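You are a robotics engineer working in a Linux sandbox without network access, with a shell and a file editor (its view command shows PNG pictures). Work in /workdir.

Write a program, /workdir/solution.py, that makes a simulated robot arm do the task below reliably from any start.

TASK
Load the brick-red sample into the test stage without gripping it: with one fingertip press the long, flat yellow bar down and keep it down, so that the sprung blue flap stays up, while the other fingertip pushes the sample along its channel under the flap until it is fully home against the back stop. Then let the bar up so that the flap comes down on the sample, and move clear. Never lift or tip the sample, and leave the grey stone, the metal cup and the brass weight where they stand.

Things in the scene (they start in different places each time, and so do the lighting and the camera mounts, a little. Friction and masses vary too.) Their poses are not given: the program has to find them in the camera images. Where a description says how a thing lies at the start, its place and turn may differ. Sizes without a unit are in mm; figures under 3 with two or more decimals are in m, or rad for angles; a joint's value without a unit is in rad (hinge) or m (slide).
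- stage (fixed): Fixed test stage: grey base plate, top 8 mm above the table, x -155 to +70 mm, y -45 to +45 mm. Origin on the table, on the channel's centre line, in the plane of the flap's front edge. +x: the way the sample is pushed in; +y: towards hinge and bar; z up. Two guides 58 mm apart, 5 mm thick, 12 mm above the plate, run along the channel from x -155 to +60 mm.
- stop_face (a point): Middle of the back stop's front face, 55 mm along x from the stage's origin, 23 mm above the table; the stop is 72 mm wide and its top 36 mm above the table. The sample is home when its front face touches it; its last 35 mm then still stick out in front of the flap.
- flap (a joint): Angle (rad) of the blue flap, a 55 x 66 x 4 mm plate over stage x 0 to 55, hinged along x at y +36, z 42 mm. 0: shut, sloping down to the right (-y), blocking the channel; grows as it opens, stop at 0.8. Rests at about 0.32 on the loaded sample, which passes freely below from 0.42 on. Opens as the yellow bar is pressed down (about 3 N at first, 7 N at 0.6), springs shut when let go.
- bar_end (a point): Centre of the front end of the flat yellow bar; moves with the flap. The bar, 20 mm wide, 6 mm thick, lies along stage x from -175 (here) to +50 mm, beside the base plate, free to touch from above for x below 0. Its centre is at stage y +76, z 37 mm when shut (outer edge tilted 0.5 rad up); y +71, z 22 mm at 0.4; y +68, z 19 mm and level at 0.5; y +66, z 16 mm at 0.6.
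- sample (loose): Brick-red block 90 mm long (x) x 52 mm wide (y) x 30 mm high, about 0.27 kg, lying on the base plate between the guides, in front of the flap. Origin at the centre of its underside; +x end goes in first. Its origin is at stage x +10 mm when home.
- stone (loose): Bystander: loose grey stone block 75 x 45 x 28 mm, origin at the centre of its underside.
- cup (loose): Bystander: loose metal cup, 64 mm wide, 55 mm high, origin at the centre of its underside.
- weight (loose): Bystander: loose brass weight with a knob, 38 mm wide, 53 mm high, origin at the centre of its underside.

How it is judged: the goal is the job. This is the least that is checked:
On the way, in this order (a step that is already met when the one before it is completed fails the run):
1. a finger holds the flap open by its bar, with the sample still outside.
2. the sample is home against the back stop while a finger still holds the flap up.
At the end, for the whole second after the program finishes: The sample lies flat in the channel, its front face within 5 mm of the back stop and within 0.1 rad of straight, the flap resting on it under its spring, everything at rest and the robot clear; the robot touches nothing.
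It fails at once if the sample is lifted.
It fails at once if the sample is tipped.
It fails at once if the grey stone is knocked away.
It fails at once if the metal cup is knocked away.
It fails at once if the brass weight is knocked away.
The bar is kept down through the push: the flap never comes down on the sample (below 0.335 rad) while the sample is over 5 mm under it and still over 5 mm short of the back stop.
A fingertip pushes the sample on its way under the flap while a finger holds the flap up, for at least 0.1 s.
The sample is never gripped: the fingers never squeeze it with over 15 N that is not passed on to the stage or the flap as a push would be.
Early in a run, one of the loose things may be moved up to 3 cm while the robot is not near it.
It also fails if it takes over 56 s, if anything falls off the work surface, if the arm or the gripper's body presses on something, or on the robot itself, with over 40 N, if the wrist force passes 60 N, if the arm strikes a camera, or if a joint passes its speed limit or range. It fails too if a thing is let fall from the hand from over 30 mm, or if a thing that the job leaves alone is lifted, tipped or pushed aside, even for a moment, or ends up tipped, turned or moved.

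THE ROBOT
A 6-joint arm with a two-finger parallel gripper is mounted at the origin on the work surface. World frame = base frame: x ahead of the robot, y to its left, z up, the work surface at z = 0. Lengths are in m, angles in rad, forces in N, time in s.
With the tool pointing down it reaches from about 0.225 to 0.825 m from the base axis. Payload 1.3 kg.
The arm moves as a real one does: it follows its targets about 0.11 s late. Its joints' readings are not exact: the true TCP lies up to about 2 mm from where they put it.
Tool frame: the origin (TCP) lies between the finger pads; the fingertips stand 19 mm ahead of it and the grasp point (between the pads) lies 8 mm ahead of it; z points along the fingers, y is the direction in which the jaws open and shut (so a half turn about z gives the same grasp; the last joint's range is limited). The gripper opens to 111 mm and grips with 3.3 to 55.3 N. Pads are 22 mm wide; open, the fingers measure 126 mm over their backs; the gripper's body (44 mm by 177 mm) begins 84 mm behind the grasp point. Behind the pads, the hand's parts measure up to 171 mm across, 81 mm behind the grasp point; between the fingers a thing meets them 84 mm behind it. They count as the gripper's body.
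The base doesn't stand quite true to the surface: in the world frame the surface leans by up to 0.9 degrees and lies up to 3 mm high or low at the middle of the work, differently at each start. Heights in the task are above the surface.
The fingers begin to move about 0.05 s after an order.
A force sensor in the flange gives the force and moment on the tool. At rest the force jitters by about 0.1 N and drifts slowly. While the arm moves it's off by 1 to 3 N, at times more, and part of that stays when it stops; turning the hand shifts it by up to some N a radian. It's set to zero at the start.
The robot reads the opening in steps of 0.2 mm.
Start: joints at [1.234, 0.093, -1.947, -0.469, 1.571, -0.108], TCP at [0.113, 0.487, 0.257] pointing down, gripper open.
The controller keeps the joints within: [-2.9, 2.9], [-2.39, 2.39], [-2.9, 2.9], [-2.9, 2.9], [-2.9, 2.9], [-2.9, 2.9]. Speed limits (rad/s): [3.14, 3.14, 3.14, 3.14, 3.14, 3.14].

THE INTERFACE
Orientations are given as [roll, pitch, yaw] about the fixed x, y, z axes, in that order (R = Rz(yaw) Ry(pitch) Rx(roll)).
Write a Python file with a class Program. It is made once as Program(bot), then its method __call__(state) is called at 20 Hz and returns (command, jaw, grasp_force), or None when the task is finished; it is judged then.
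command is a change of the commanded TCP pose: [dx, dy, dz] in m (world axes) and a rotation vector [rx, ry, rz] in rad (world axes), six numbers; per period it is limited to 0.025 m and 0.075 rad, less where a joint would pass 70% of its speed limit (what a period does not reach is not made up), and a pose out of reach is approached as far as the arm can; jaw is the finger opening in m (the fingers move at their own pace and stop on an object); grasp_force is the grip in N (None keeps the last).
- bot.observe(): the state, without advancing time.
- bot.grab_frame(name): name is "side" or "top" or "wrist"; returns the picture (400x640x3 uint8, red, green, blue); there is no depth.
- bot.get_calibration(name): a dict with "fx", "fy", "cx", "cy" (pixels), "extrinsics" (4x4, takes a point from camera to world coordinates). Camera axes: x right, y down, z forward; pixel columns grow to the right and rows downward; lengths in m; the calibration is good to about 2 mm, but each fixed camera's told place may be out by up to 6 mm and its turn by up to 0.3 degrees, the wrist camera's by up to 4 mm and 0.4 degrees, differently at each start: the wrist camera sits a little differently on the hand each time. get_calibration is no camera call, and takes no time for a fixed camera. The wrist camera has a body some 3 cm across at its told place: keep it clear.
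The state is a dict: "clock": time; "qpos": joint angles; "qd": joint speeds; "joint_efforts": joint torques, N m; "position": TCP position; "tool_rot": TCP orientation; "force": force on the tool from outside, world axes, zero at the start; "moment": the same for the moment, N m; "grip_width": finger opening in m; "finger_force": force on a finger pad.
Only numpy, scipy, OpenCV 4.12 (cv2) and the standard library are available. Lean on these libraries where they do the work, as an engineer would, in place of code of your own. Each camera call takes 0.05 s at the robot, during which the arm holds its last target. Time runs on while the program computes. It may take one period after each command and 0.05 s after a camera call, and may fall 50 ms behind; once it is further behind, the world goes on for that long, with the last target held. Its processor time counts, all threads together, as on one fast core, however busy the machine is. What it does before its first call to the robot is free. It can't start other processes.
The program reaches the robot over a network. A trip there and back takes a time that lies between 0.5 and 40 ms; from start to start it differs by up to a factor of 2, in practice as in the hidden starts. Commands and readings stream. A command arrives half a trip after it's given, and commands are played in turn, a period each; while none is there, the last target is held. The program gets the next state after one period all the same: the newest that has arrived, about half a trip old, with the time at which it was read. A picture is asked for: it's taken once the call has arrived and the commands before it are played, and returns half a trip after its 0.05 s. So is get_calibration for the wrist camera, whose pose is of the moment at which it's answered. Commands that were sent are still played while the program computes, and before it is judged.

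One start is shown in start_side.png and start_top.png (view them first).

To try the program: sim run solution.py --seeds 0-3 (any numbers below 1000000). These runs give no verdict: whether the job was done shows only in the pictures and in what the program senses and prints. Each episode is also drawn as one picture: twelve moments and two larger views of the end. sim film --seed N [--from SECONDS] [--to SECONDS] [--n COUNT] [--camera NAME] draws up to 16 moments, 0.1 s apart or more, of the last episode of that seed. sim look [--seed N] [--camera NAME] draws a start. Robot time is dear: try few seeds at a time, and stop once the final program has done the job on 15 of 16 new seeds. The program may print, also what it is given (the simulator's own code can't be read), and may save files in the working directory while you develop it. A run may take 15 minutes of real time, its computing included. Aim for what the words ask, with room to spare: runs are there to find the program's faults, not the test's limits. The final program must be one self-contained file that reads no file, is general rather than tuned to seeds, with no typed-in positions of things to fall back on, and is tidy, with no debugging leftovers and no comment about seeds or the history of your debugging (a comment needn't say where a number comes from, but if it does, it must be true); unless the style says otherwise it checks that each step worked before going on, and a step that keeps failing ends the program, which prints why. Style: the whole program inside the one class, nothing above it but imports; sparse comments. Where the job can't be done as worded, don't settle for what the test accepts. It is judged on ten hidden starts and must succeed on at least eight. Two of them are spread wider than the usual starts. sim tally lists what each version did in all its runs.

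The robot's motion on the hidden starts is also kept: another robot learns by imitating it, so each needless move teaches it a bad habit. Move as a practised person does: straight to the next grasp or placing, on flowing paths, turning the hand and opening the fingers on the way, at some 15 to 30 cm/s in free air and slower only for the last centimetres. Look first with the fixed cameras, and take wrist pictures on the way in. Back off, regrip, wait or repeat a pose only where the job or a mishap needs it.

View /workdir/start_side.png

View /workdir/start_top.png

```bash
cd /workdir; ls -la; sim --help; sim run --help; sim look --help; sim film --help; nproc; python3 -c "import cv2,scipy,numpy;print(cv2.__version__,scipy.__version__,numpy.__version__)"
```

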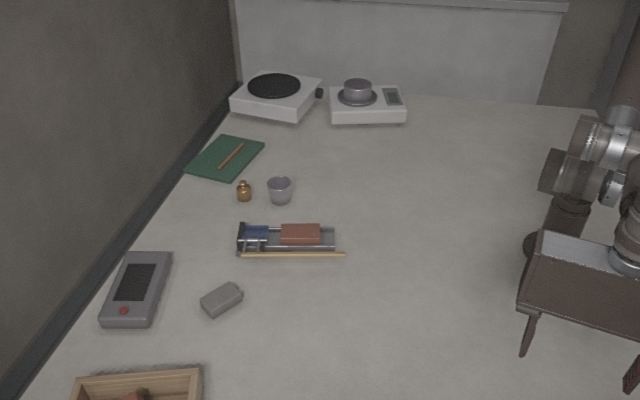

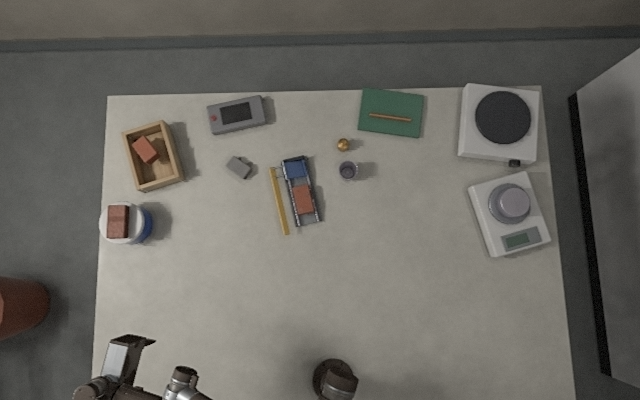

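```text
total 604
drwxr-xr-x  3 agent agent   4096 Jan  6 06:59 .
drwxr-xr-x 23 root  root    4096 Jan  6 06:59 ..
drwxr-xr-x  2 agent agent   4096 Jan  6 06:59 pics
-rw-r--r--  1 agent agent 298611 Jan  1  1970 start_side.png
-rw-r--r--  1 agent agent 306668 Jan  1  1970 start_top.png
usage: sim [-h] {run,look,film,tally} ...

positional arguments:
  {run,look,film,tally}

options:
  -h, --help            show this help message and exit
usage: sim run [-h] [--seeds SEEDS] [--film] program

positional arguments:
  program

options:
  -h, --help     show this help message and exit
  --seeds SEEDS
  --film
usage: sim look [-h] [--seed SEED] [--camera CAMERA]

options:
  -h, --help       show this help message and exit
  --seed SEED
  --camera CAMERA
usage: sim film [-h] [--seed SEED] [--from START] [--to STOP] [--n N]
                [--camera CAMERA]

options:
  -h, --help       show this help message and exit
  --seed SEED
  --from START
  --to STOP
  --n N
  --camera CAMERA
4
4.12.0 1.16.1 2.3.5
```

```bash
cd /workdir; ls pics; for s in 1 2 3 4 5 6; do sim look --seed $s; done; sim look --seed 1 --camera wrist; ls pics; python3 -c "
import cv2,numpy as np
a=cv2.imread('start_side.png')[160:330,180:380];b=cv2.imread('start_top.png')[110:280,200:400]
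cv2.imwrite('z.png',cv2.resize(np.hstack([a,b]),None,fx=4,fy=4,interpolation=cv2.INTER_CUBIC))"
```

View /workdir/z.png

```text
picture: /workdir/pics/look_1.png
picture: /workdir/pics/look_2.png
picture: /workdir/pics/look_3.png
picture: /workdir/pics/look_4.png
picture: /workdir/pics/look_5.png
picture: /workdir/pics/look_6.png
picture: /workdir/pics/look_7.png
look_1.png
look_2.png
look_3.png
look_4.png
look_5.png
look_6.png
look_7.png
```

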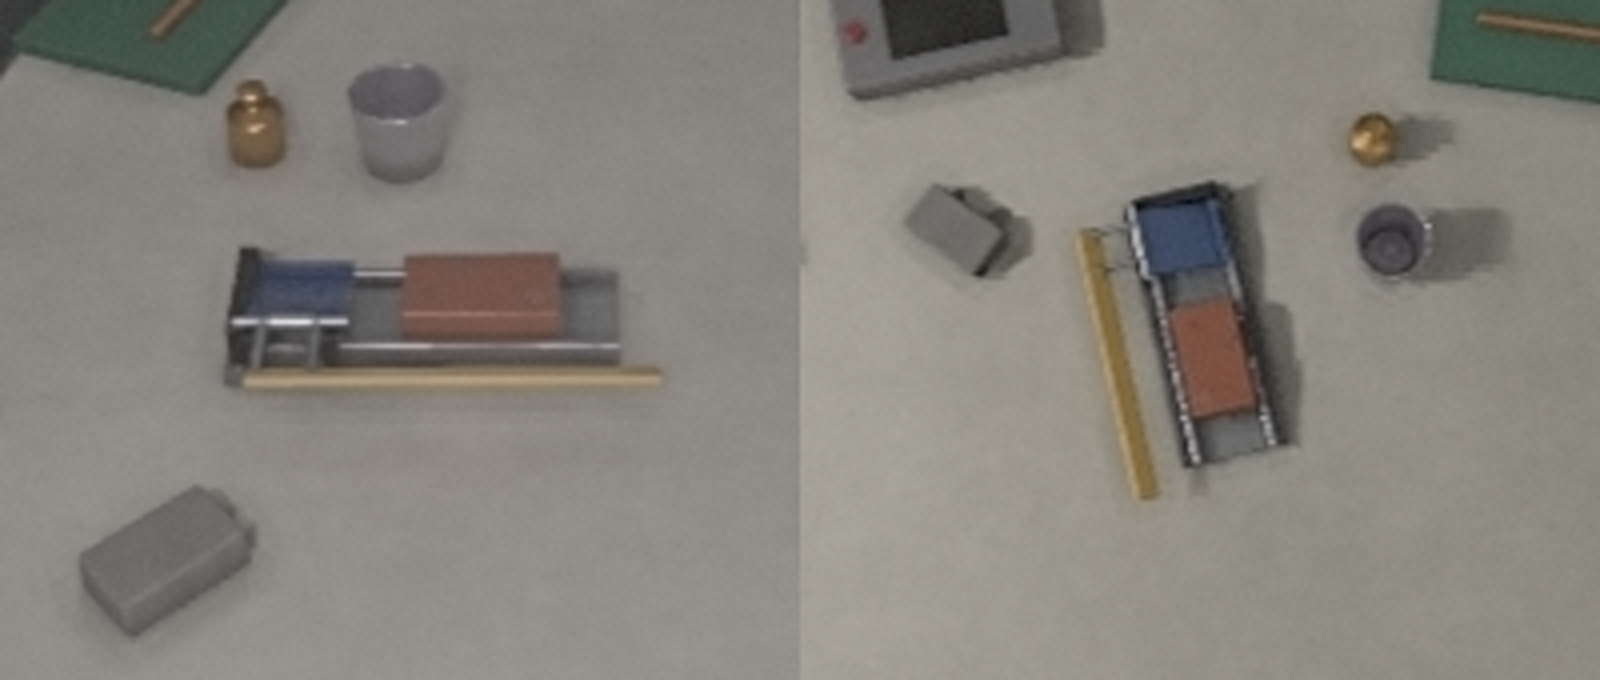

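```bash
cd /workdir; python3 -c "
import cv2,numpy as np
im=[cv2.imread(f'pics/look_{i}.png') for i in range(1,8)]
print([i.shape for i in im])
cv2.imwrite('z.png',np.vstack([np.hstack(im[0:2]),np.hstack(im[2:4]),np.hstack(im[4:6])]))"
```

View /workdir/z.png

View /workdir/pics/look_7.png

```text
[(400, 640, 3), (400, 640, 3), (400, 640, 3), (400, 640, 3), (400, 640, 3), (400, 640, 3), (400, 640, 3)]
```

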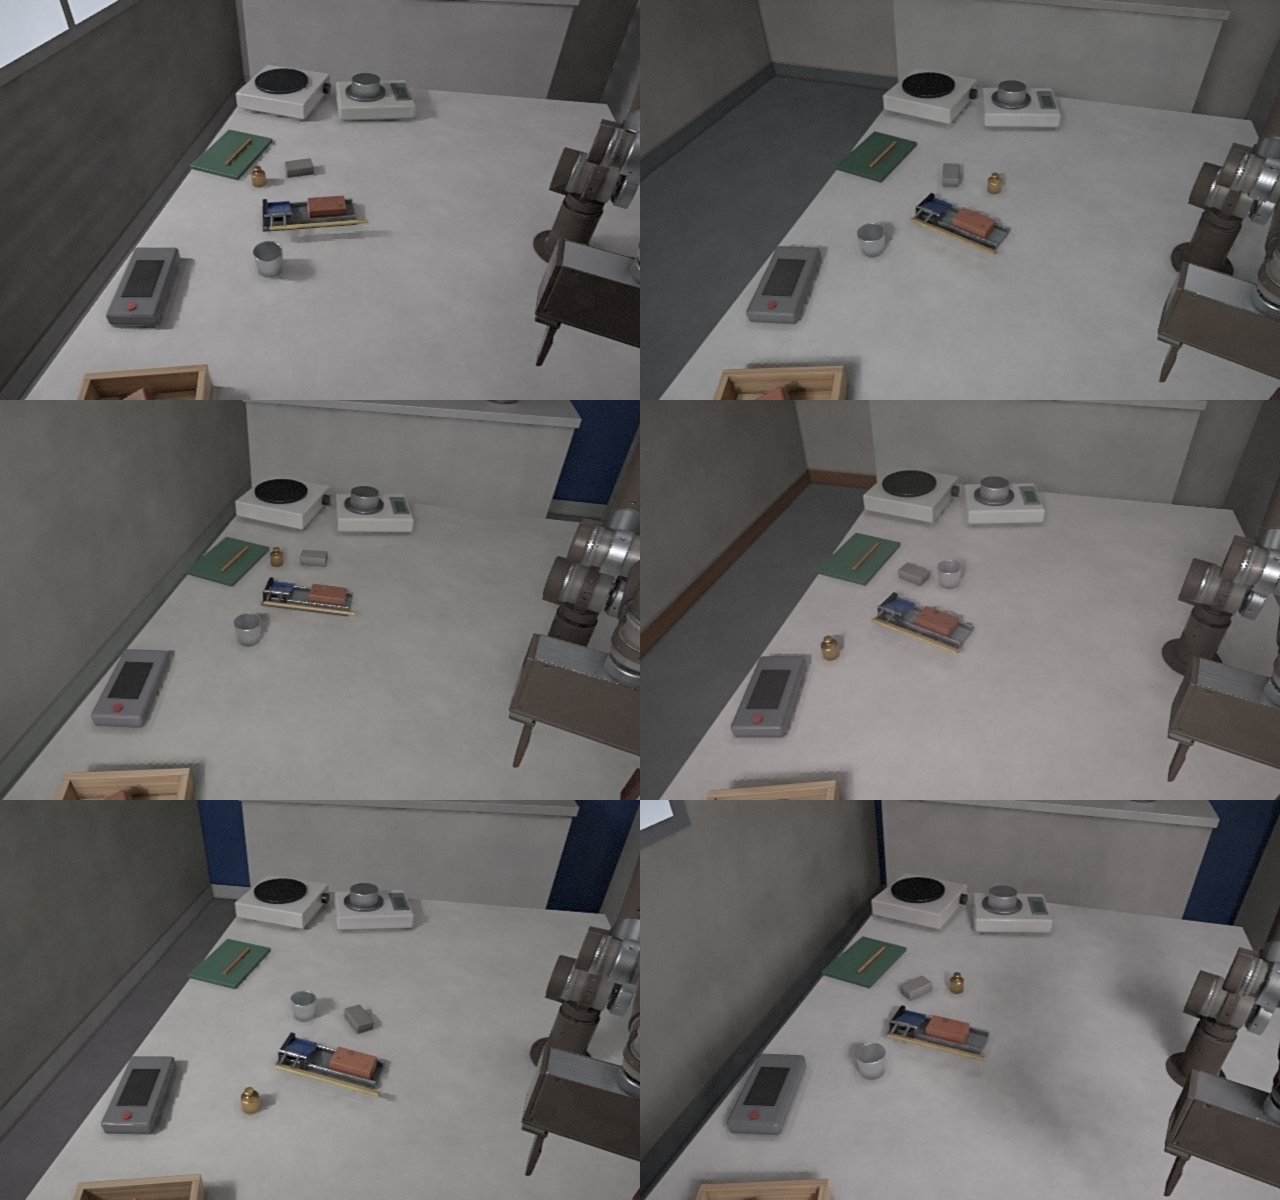

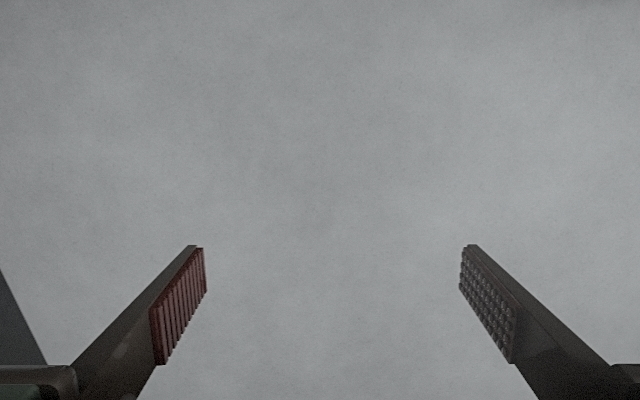

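```bash
cd /workdir; mkdir -p d; cat > probe.py <<'E'
import numpy as np, pickle, time
class Program:
    def __init__(s,bot): s.bot=bot
    def __call__(s,st):
        d={'st':st}
        for n in ('top','side','wrist'):
            d[n]=(s.bot.grab_frame(n),s.bot.get_calibration(n))
        pickle.dump(d,open('/workdir/d/p_%d.pkl'%time.time_ns(),'wb'))
        return None
E
sim run probe.py --seeds 0-7; ls d; python3 -c "
import pickle,glob,numpy as np
np.set_printoptions(precision=4,suppress=True)
for f in sorted(glob.glob('d/p_*'))[:2]:
    d=pickle.load(open(f,'rb'));print(d['st'])
    for n in ('top','side','wrist'):print(n,d[n][1])
"
```

```text
seed 0: ran (1.61 s)
  peaks (forces smoothed over 0.04 s; joint_speed as a share of its limit): {'wrist_N': 0.04, 'joint_speed': 0.0}
seed 1: ran (1.6 s)
  peaks (forces smoothed over 0.04 s; joint_speed as a share of its limit): {'wrist_N': 0.58, 'joint_speed': 0.01}
seed 2: ran (1.6 s)
  peaks (forces smoothed over 0.04 s; joint_speed as a share of its limit): {'wrist_N': 1.8, 'joint_speed': 0.02}
seed 3: ran (1.61 s)
  peaks (forces smoothed over 0.04 s; joint_speed as a share of its limit): {'wrist_N': 0.03, 'joint_speed': 0.0}
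seed 4: ran (1.61 s)
  peaks (forces smoothed over 0.04 s; joint_speed as a share of its limit): {'wrist_N': 0.01, 'joint_speed': 0.0}
seed 5: ran (1.6 s)
  peaks (forces smoothed over 0.04 s; joint_speed as a share of its limit): {'wrist_N': 0.04, 'joint_speed': 0.0}
seed 6: ran (1.56 s)
  peaks (forces smoothed over 0.04 s; joint_speed as a share of its limit): {'wrist_N': 1.84, 'joint_speed': 0.02}
seed 7: ran (1.59 s)
  peaks (forces smoothed over 0.04 s; joint_speed as a share of its limit): {'wrist_N': 1.81, 'joint_speed': 0.02}
8 run
p_1799218841322630935.pkl
p_1799218841486126978.pkl
p_1799218841547426135.pkl
p_1799218841791656228.pkl
p_1799218843945197420.pkl
p_1799218844261446443.pkl
p_1799218844265185276.pkl
p_1799218845309013671.pkl
{'clock': 0.0, 'qpos': array([ 1.2333,  0.104 , -1.9539, -0.4595,  1.5728, -0.1076]), 'qd': array([ 0.0019, -0.0408,  0.054 , -0.063 , -0.0032, -0.0026]), 'joint_efforts': array([  0.0161, -10.785 ,   8.0353,  -1.8329,  -0.001 ,  -0.0055]), 'position': array([0.1122, 0.4833, 0.2474]), 'tool_rot': array([-3.1367,  0.0272,  1.3409]), 'force': array([0., 0., 0.]), 'moment': array([-0.0002,  0.0018,  0.0014]), 'finger_force': 0.0, 'grip_width': 0.1111}
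top {'fx': 417.02264756617507, 'fy': 417.02264756617507, 'cx': 327.9402568894162, 'cy': 198.6688271967923, 'extrinsics': array([[ 0.0119, -0.983 ,  0.1832,  0.3312],
       [-0.9998, -0.0144, -0.012 ,  0.0136],
       [ 0.0144, -0.1831, -0.983 ,  1.3595],
       [ 0.    ,  0.    ,  0.    ,  1.    ]])}
side {'fx': 490.8218811030087, 'fy': 490.8218811030087, 'cx': 312.1914679978657, 'cy': 200.52595128067978, 'extrinsics': array([[-0.9678, -0.1586,  0.1956,  0.3526],
       [-0.2519,  0.6141, -0.748 ,  0.8817],
       [-0.0015, -0.7731, -0.6342,  0.8082],
       [ 0.    ,  0.    ,  0.    ,  1.    ]])}
wrist {'fx': 407.81042835445567, 'fy': 407.81042835445567, 'cx': 323.06102098836845, 'cy': 196.53344286444613, 'extrinsics': array([[ 0.9738, -0.2156, -0.0727,  0.1258],
       [-0.2275, -0.931 , -0.2856,  0.5636],
       [-0.0061,  0.2946, -0.9556,  0.3913],
       [ 0.    ,  0.    ,  0.    ,  1.    ]])}
{'clock': 0.0, 'qpos': array([ 1.2301,  0.0928, -1.9541, -0.4595,  1.5652, -0.1076]), 'qd': array([-0.001 ,  0.0005,  0.0001,  0.0001, -0.0024, -0.0013]), 'joint_efforts': array([  0.1494, -16.6394,   7.9444,  -1.5761,   0.0364,  -0.0011]), 'position': array([0.1151, 0.4819, 0.2528]), 'tool_rot': array([3.1378, 0.0171, 1.3377]), 'force': array([0., 0., 0.]), 'moment': array([-0.0098,  0.0015,  0.0074]), 'finger_force': 0.0, 'grip_width': 0.1111}
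top {'fx': 417.02264756617507, 'fy': 417.02264756617507, 'cx': 327.9402568894162, 'cy': 198.6688271967923, 'extrinsics': array([[ 0.0233, -0.9853,  0.1693,  0.3287],
       [-0.9997, -0.0214,  0.0128,  0.0059],
       [-0.009 , -0.1695, -0.9855,  1.3535],
       [ 0.    ,  0.    ,  0.    ,  1.    ]])}
side {'fx': 490.8218811030087, 'fy': 490.8218811030087, 'cx': 312.1914679978657, 'cy': 200.52595128067978, 'extrinsics': array([[-0.9699, -0.1397,  0.1995,  0.3266],
       [-0.2434,  0.5799, -0.7775,  0.8929],
       [-0.007 , -0.8026, -0.5964,  0.7612],
       [ 0.    ,  0.    ,  0.    ,  1.    ]])}
wrist {'fx': 407.81042835445567, 'fy': 407.81042835445567, 'cx': 323.06102098836845, 'cy': 196.53344286444613, 'extrinsics': array([[ 0.9731, -0.2218, -0.0624,  0.1274],
       [-0.2304, -0.9328, -0.2772,  0.561 ],
       [ 0.0033,  0.2841, -0.9588,  0.3979],
       [ 0.    ,  0.    ,  0.    ,  1.    ]])}
```

```bash
cd /workdir; cat > v.py <<'E'
import pickle,glob,numpy as np,cv2
from scipy.spatial.transform import Rotation as Ro
np.set_printoptions(precision=4,suppress=True,linewidth=150)
T=[];W=[];H=[]
for f in sorted(glob.glob('d/p_*')):
    d=pickle.load(open(f,'rb'));st=d['st']
    M=np.eye(4);M[:3,:3]=Ro.from_euler('xyz',st['tool_rot']).as_matrix();M[:3,3]=st['position']
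    C=np.linalg.inv(M)@d['wrist'][1]['extrinsics'];print(C[:3,3],Ro.from_matrix(C[:3,:3]).as_euler('xyz'),d['wrist'][1]['fx'],d['wrist'][1]['cx'])
    t=d['top'][0][110:290,220:400];T.append(cv2.resize(t,None,fx=2,fy=2,interpolation=cv2.INTER_CUBIC))
    w=d['wrist'][0];W.append(cv2.resize(np.hstack([w[230:290,170:215],w[230:290,450:495]]),None,fx=4,fy=4,interpolation=cv2.INTER_CUBIC))
cv2.imwrite('z.png',np.vstack([np.hstack(T[:4]),np.hstack(T[4:]),np.hstack(W[:4]),np.hstack(W[4:])])[...,::-1])
E
python3 v.py
```

View /workdir/z.png

```text
[ 0.0773 -0.0058 -0.1461] [-0.2718 -0.0012  1.5702] 407.81042835445567 323.06102098836845
[ 0.0774 -0.0058 -0.1465] [-0.271  -0.0005  1.5702] 407.81042835445567 323.06102098836845
[ 0.0774 -0.0058 -0.1465] [-0.2709 -0.0011  1.5703] 407.81042835445567 323.06102098836845
[ 0.0774 -0.0058 -0.1466] [-0.2707 -0.0004  1.5703] 407.81042835445567 323.06102098836845
[ 0.0774 -0.0057 -0.1466] [-0.2707 -0.0004  1.5703] 407.81042835445567 323.06102098836845
[ 0.0772 -0.0057 -0.1446] [-0.2755 -0.0009  1.5703] 407.81042835445567 323.06102098836845
[ 0.0774 -0.0057 -0.1465] [-0.271  -0.0005  1.5703] 407.81042835445567 323.06102098836845
[ 0.0773 -0.0057 -0.1456] [-0.273  -0.0007  1.5705] 407.81042835445567 323.06102098836845
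```

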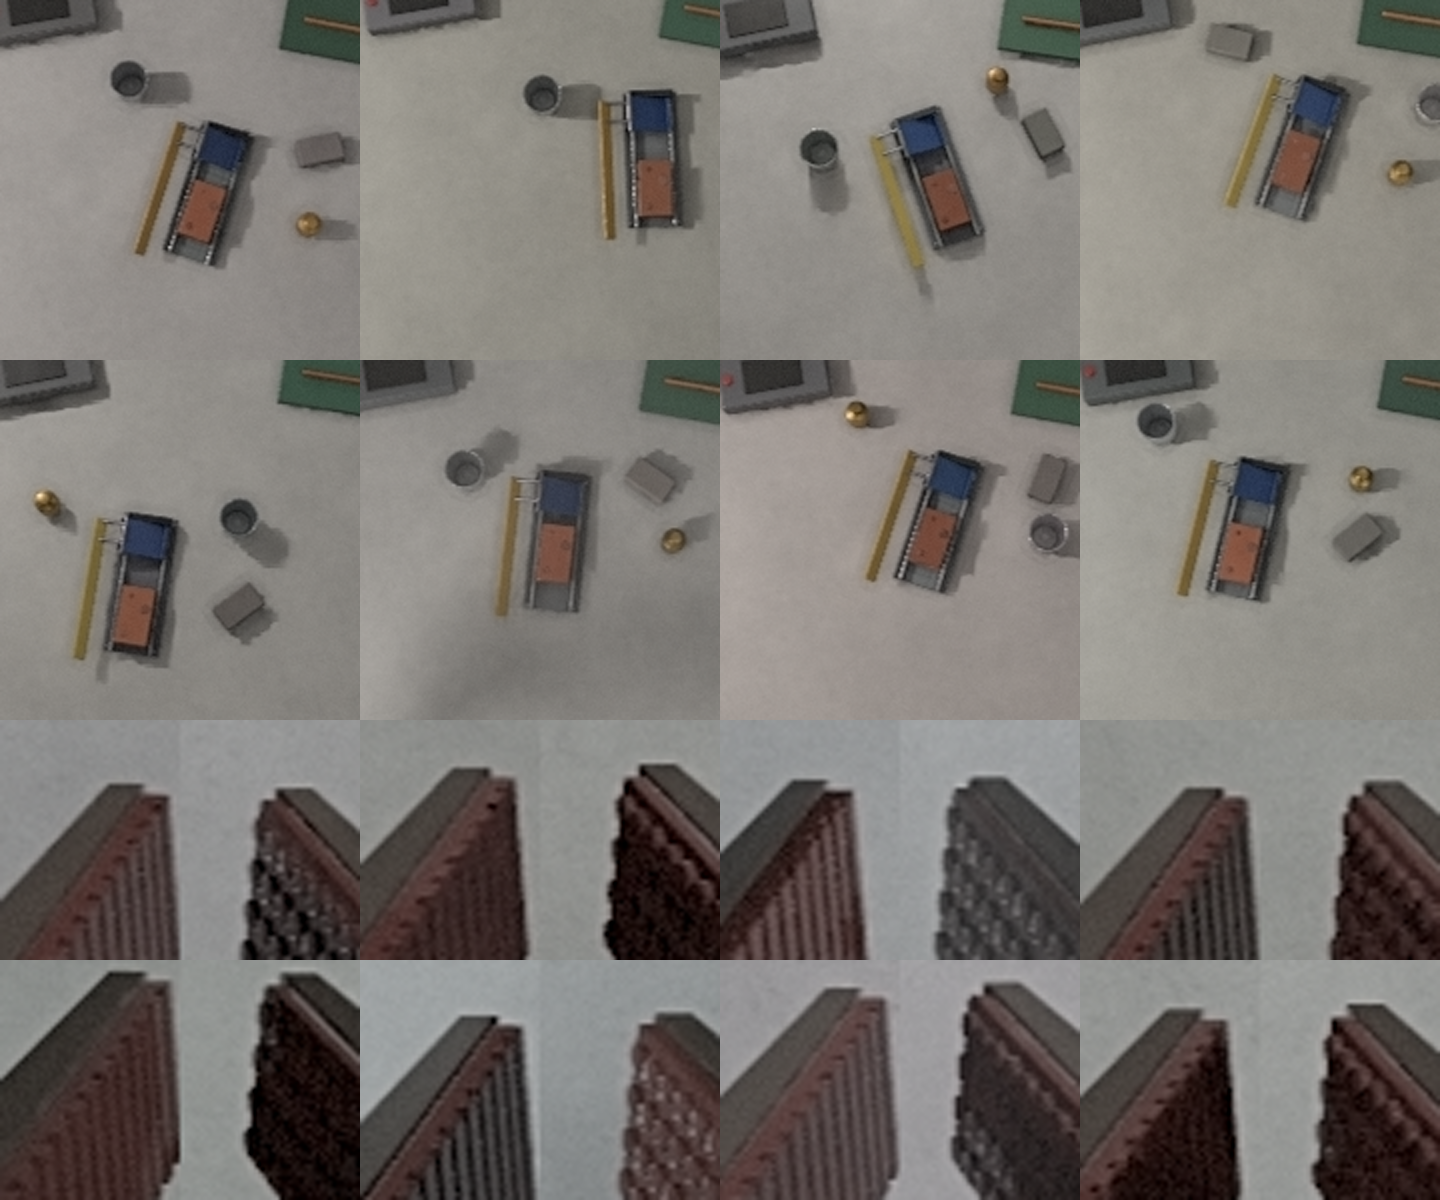

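```bash
cd /workdir; cat > v2.py <<'E'
import pickle,glob,numpy as np,cv2
from scipy.spatial.transform import Rotation as Ro
np.set_printoptions(precision=4,suppress=True,linewidth=150)
C=np.eye(4);C[:3,3]=[.0774,-.00575,-.1466];C[:3,:3]=Ro.from_euler('xyz',[-.2707,-.0004,1.5703]).as_matrix()
out=[];rows=[]
for f in sorted(glob.glob('d/p_*')):
    d=pickle.load(open(f,'rb'));im,c=d['wrist']
    g=im.astype(np.float32).mean(2);P=[]
    for u0 in (192,470):
        w=cv2.resize(g[220:270,u0-25:u0+25],None,fx=4,fy=4,interpolation=cv2.INTER_LINEAR)
        m=w<(np.median(w[:20])+np.percentile(w,10))/2+8
        r=np.flatnonzero(m.sum(1)>12)[0]
        u=np.flatnonzero(m[r+3]).mean()
        uv=np.array([(u+.5)/4-.5+u0-25,r/4-.5+220])
        ray=C[:3,:3]@[(uv[0]-c['cx'])/c['fx'],(uv[1]-c['cy'])/c['fy'],1]
        P+=list(C[:3,3]+ray*(.019-C[2,3])/ray[2])[:2]
    print(np.array(P)*1e3,(P[3]-P[1])*1e3,(P[3]+P[1])*500);out.append(P)
    t=d['top'][0].astype(np.float32);t=cv2.GaussianBlur(t,(0,0),.8);t/=np.median(t[150:300,200:450].reshape(-1,3),0)
    n=t/(t.sum(2,keepdims=True)+.1)
    rows.append(np.dstack([(n[...,0]-n[...,1]),n[...,1]-n[...,2],n[...,2]-n[...,0]])[60:300,80:440]*1000)
print(np.mean(out,0)*1e3)
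cv2.imwrite('z.png',np.clip(np.vstack([np.hstack(rows[:4]),np.hstack(rows[4:])])[...,::-1],0,255))
E
python3 v2.py
```

View /workdir/z.png

```text
[  9.3724 -59.1007   8.8671  61.9625] 121.06322700040285 1.4309287813907279
[ 11.1215 -60.5374  11.5508  62.1223] 122.659756415627 0.792428394822714
[  9.7204 -63.1579  10.1513  59.0017] 122.15961354376235 -2.0781063360805727
[  8.904  -59.3016   9.6867  62.8588] 122.1603884567932 1.7785765227655397
[ 15.4004 -58.5122  15.1336  61.9694] 120.4815369568486 1.7285836967700468
[ 10.1898 -59.7431  10.621   63.958 ] 123.70108589311174 2.1074560508189157
[ 13.4415 -59.1555  14.0962  60.1834] 119.33887826102485 0.5139786389377412
[ 11.0045 -61.3625  11.6661  60.8075] 122.16998527389217 -0.2774708112747749
[ 11.1443 -60.1089  11.4716  61.608 ]
[ WARN:0@0.427] global loadsave.cpp:1063 imwrite_ Unsupported depth image for selected encoder is fallbacked to CV_8U.
```

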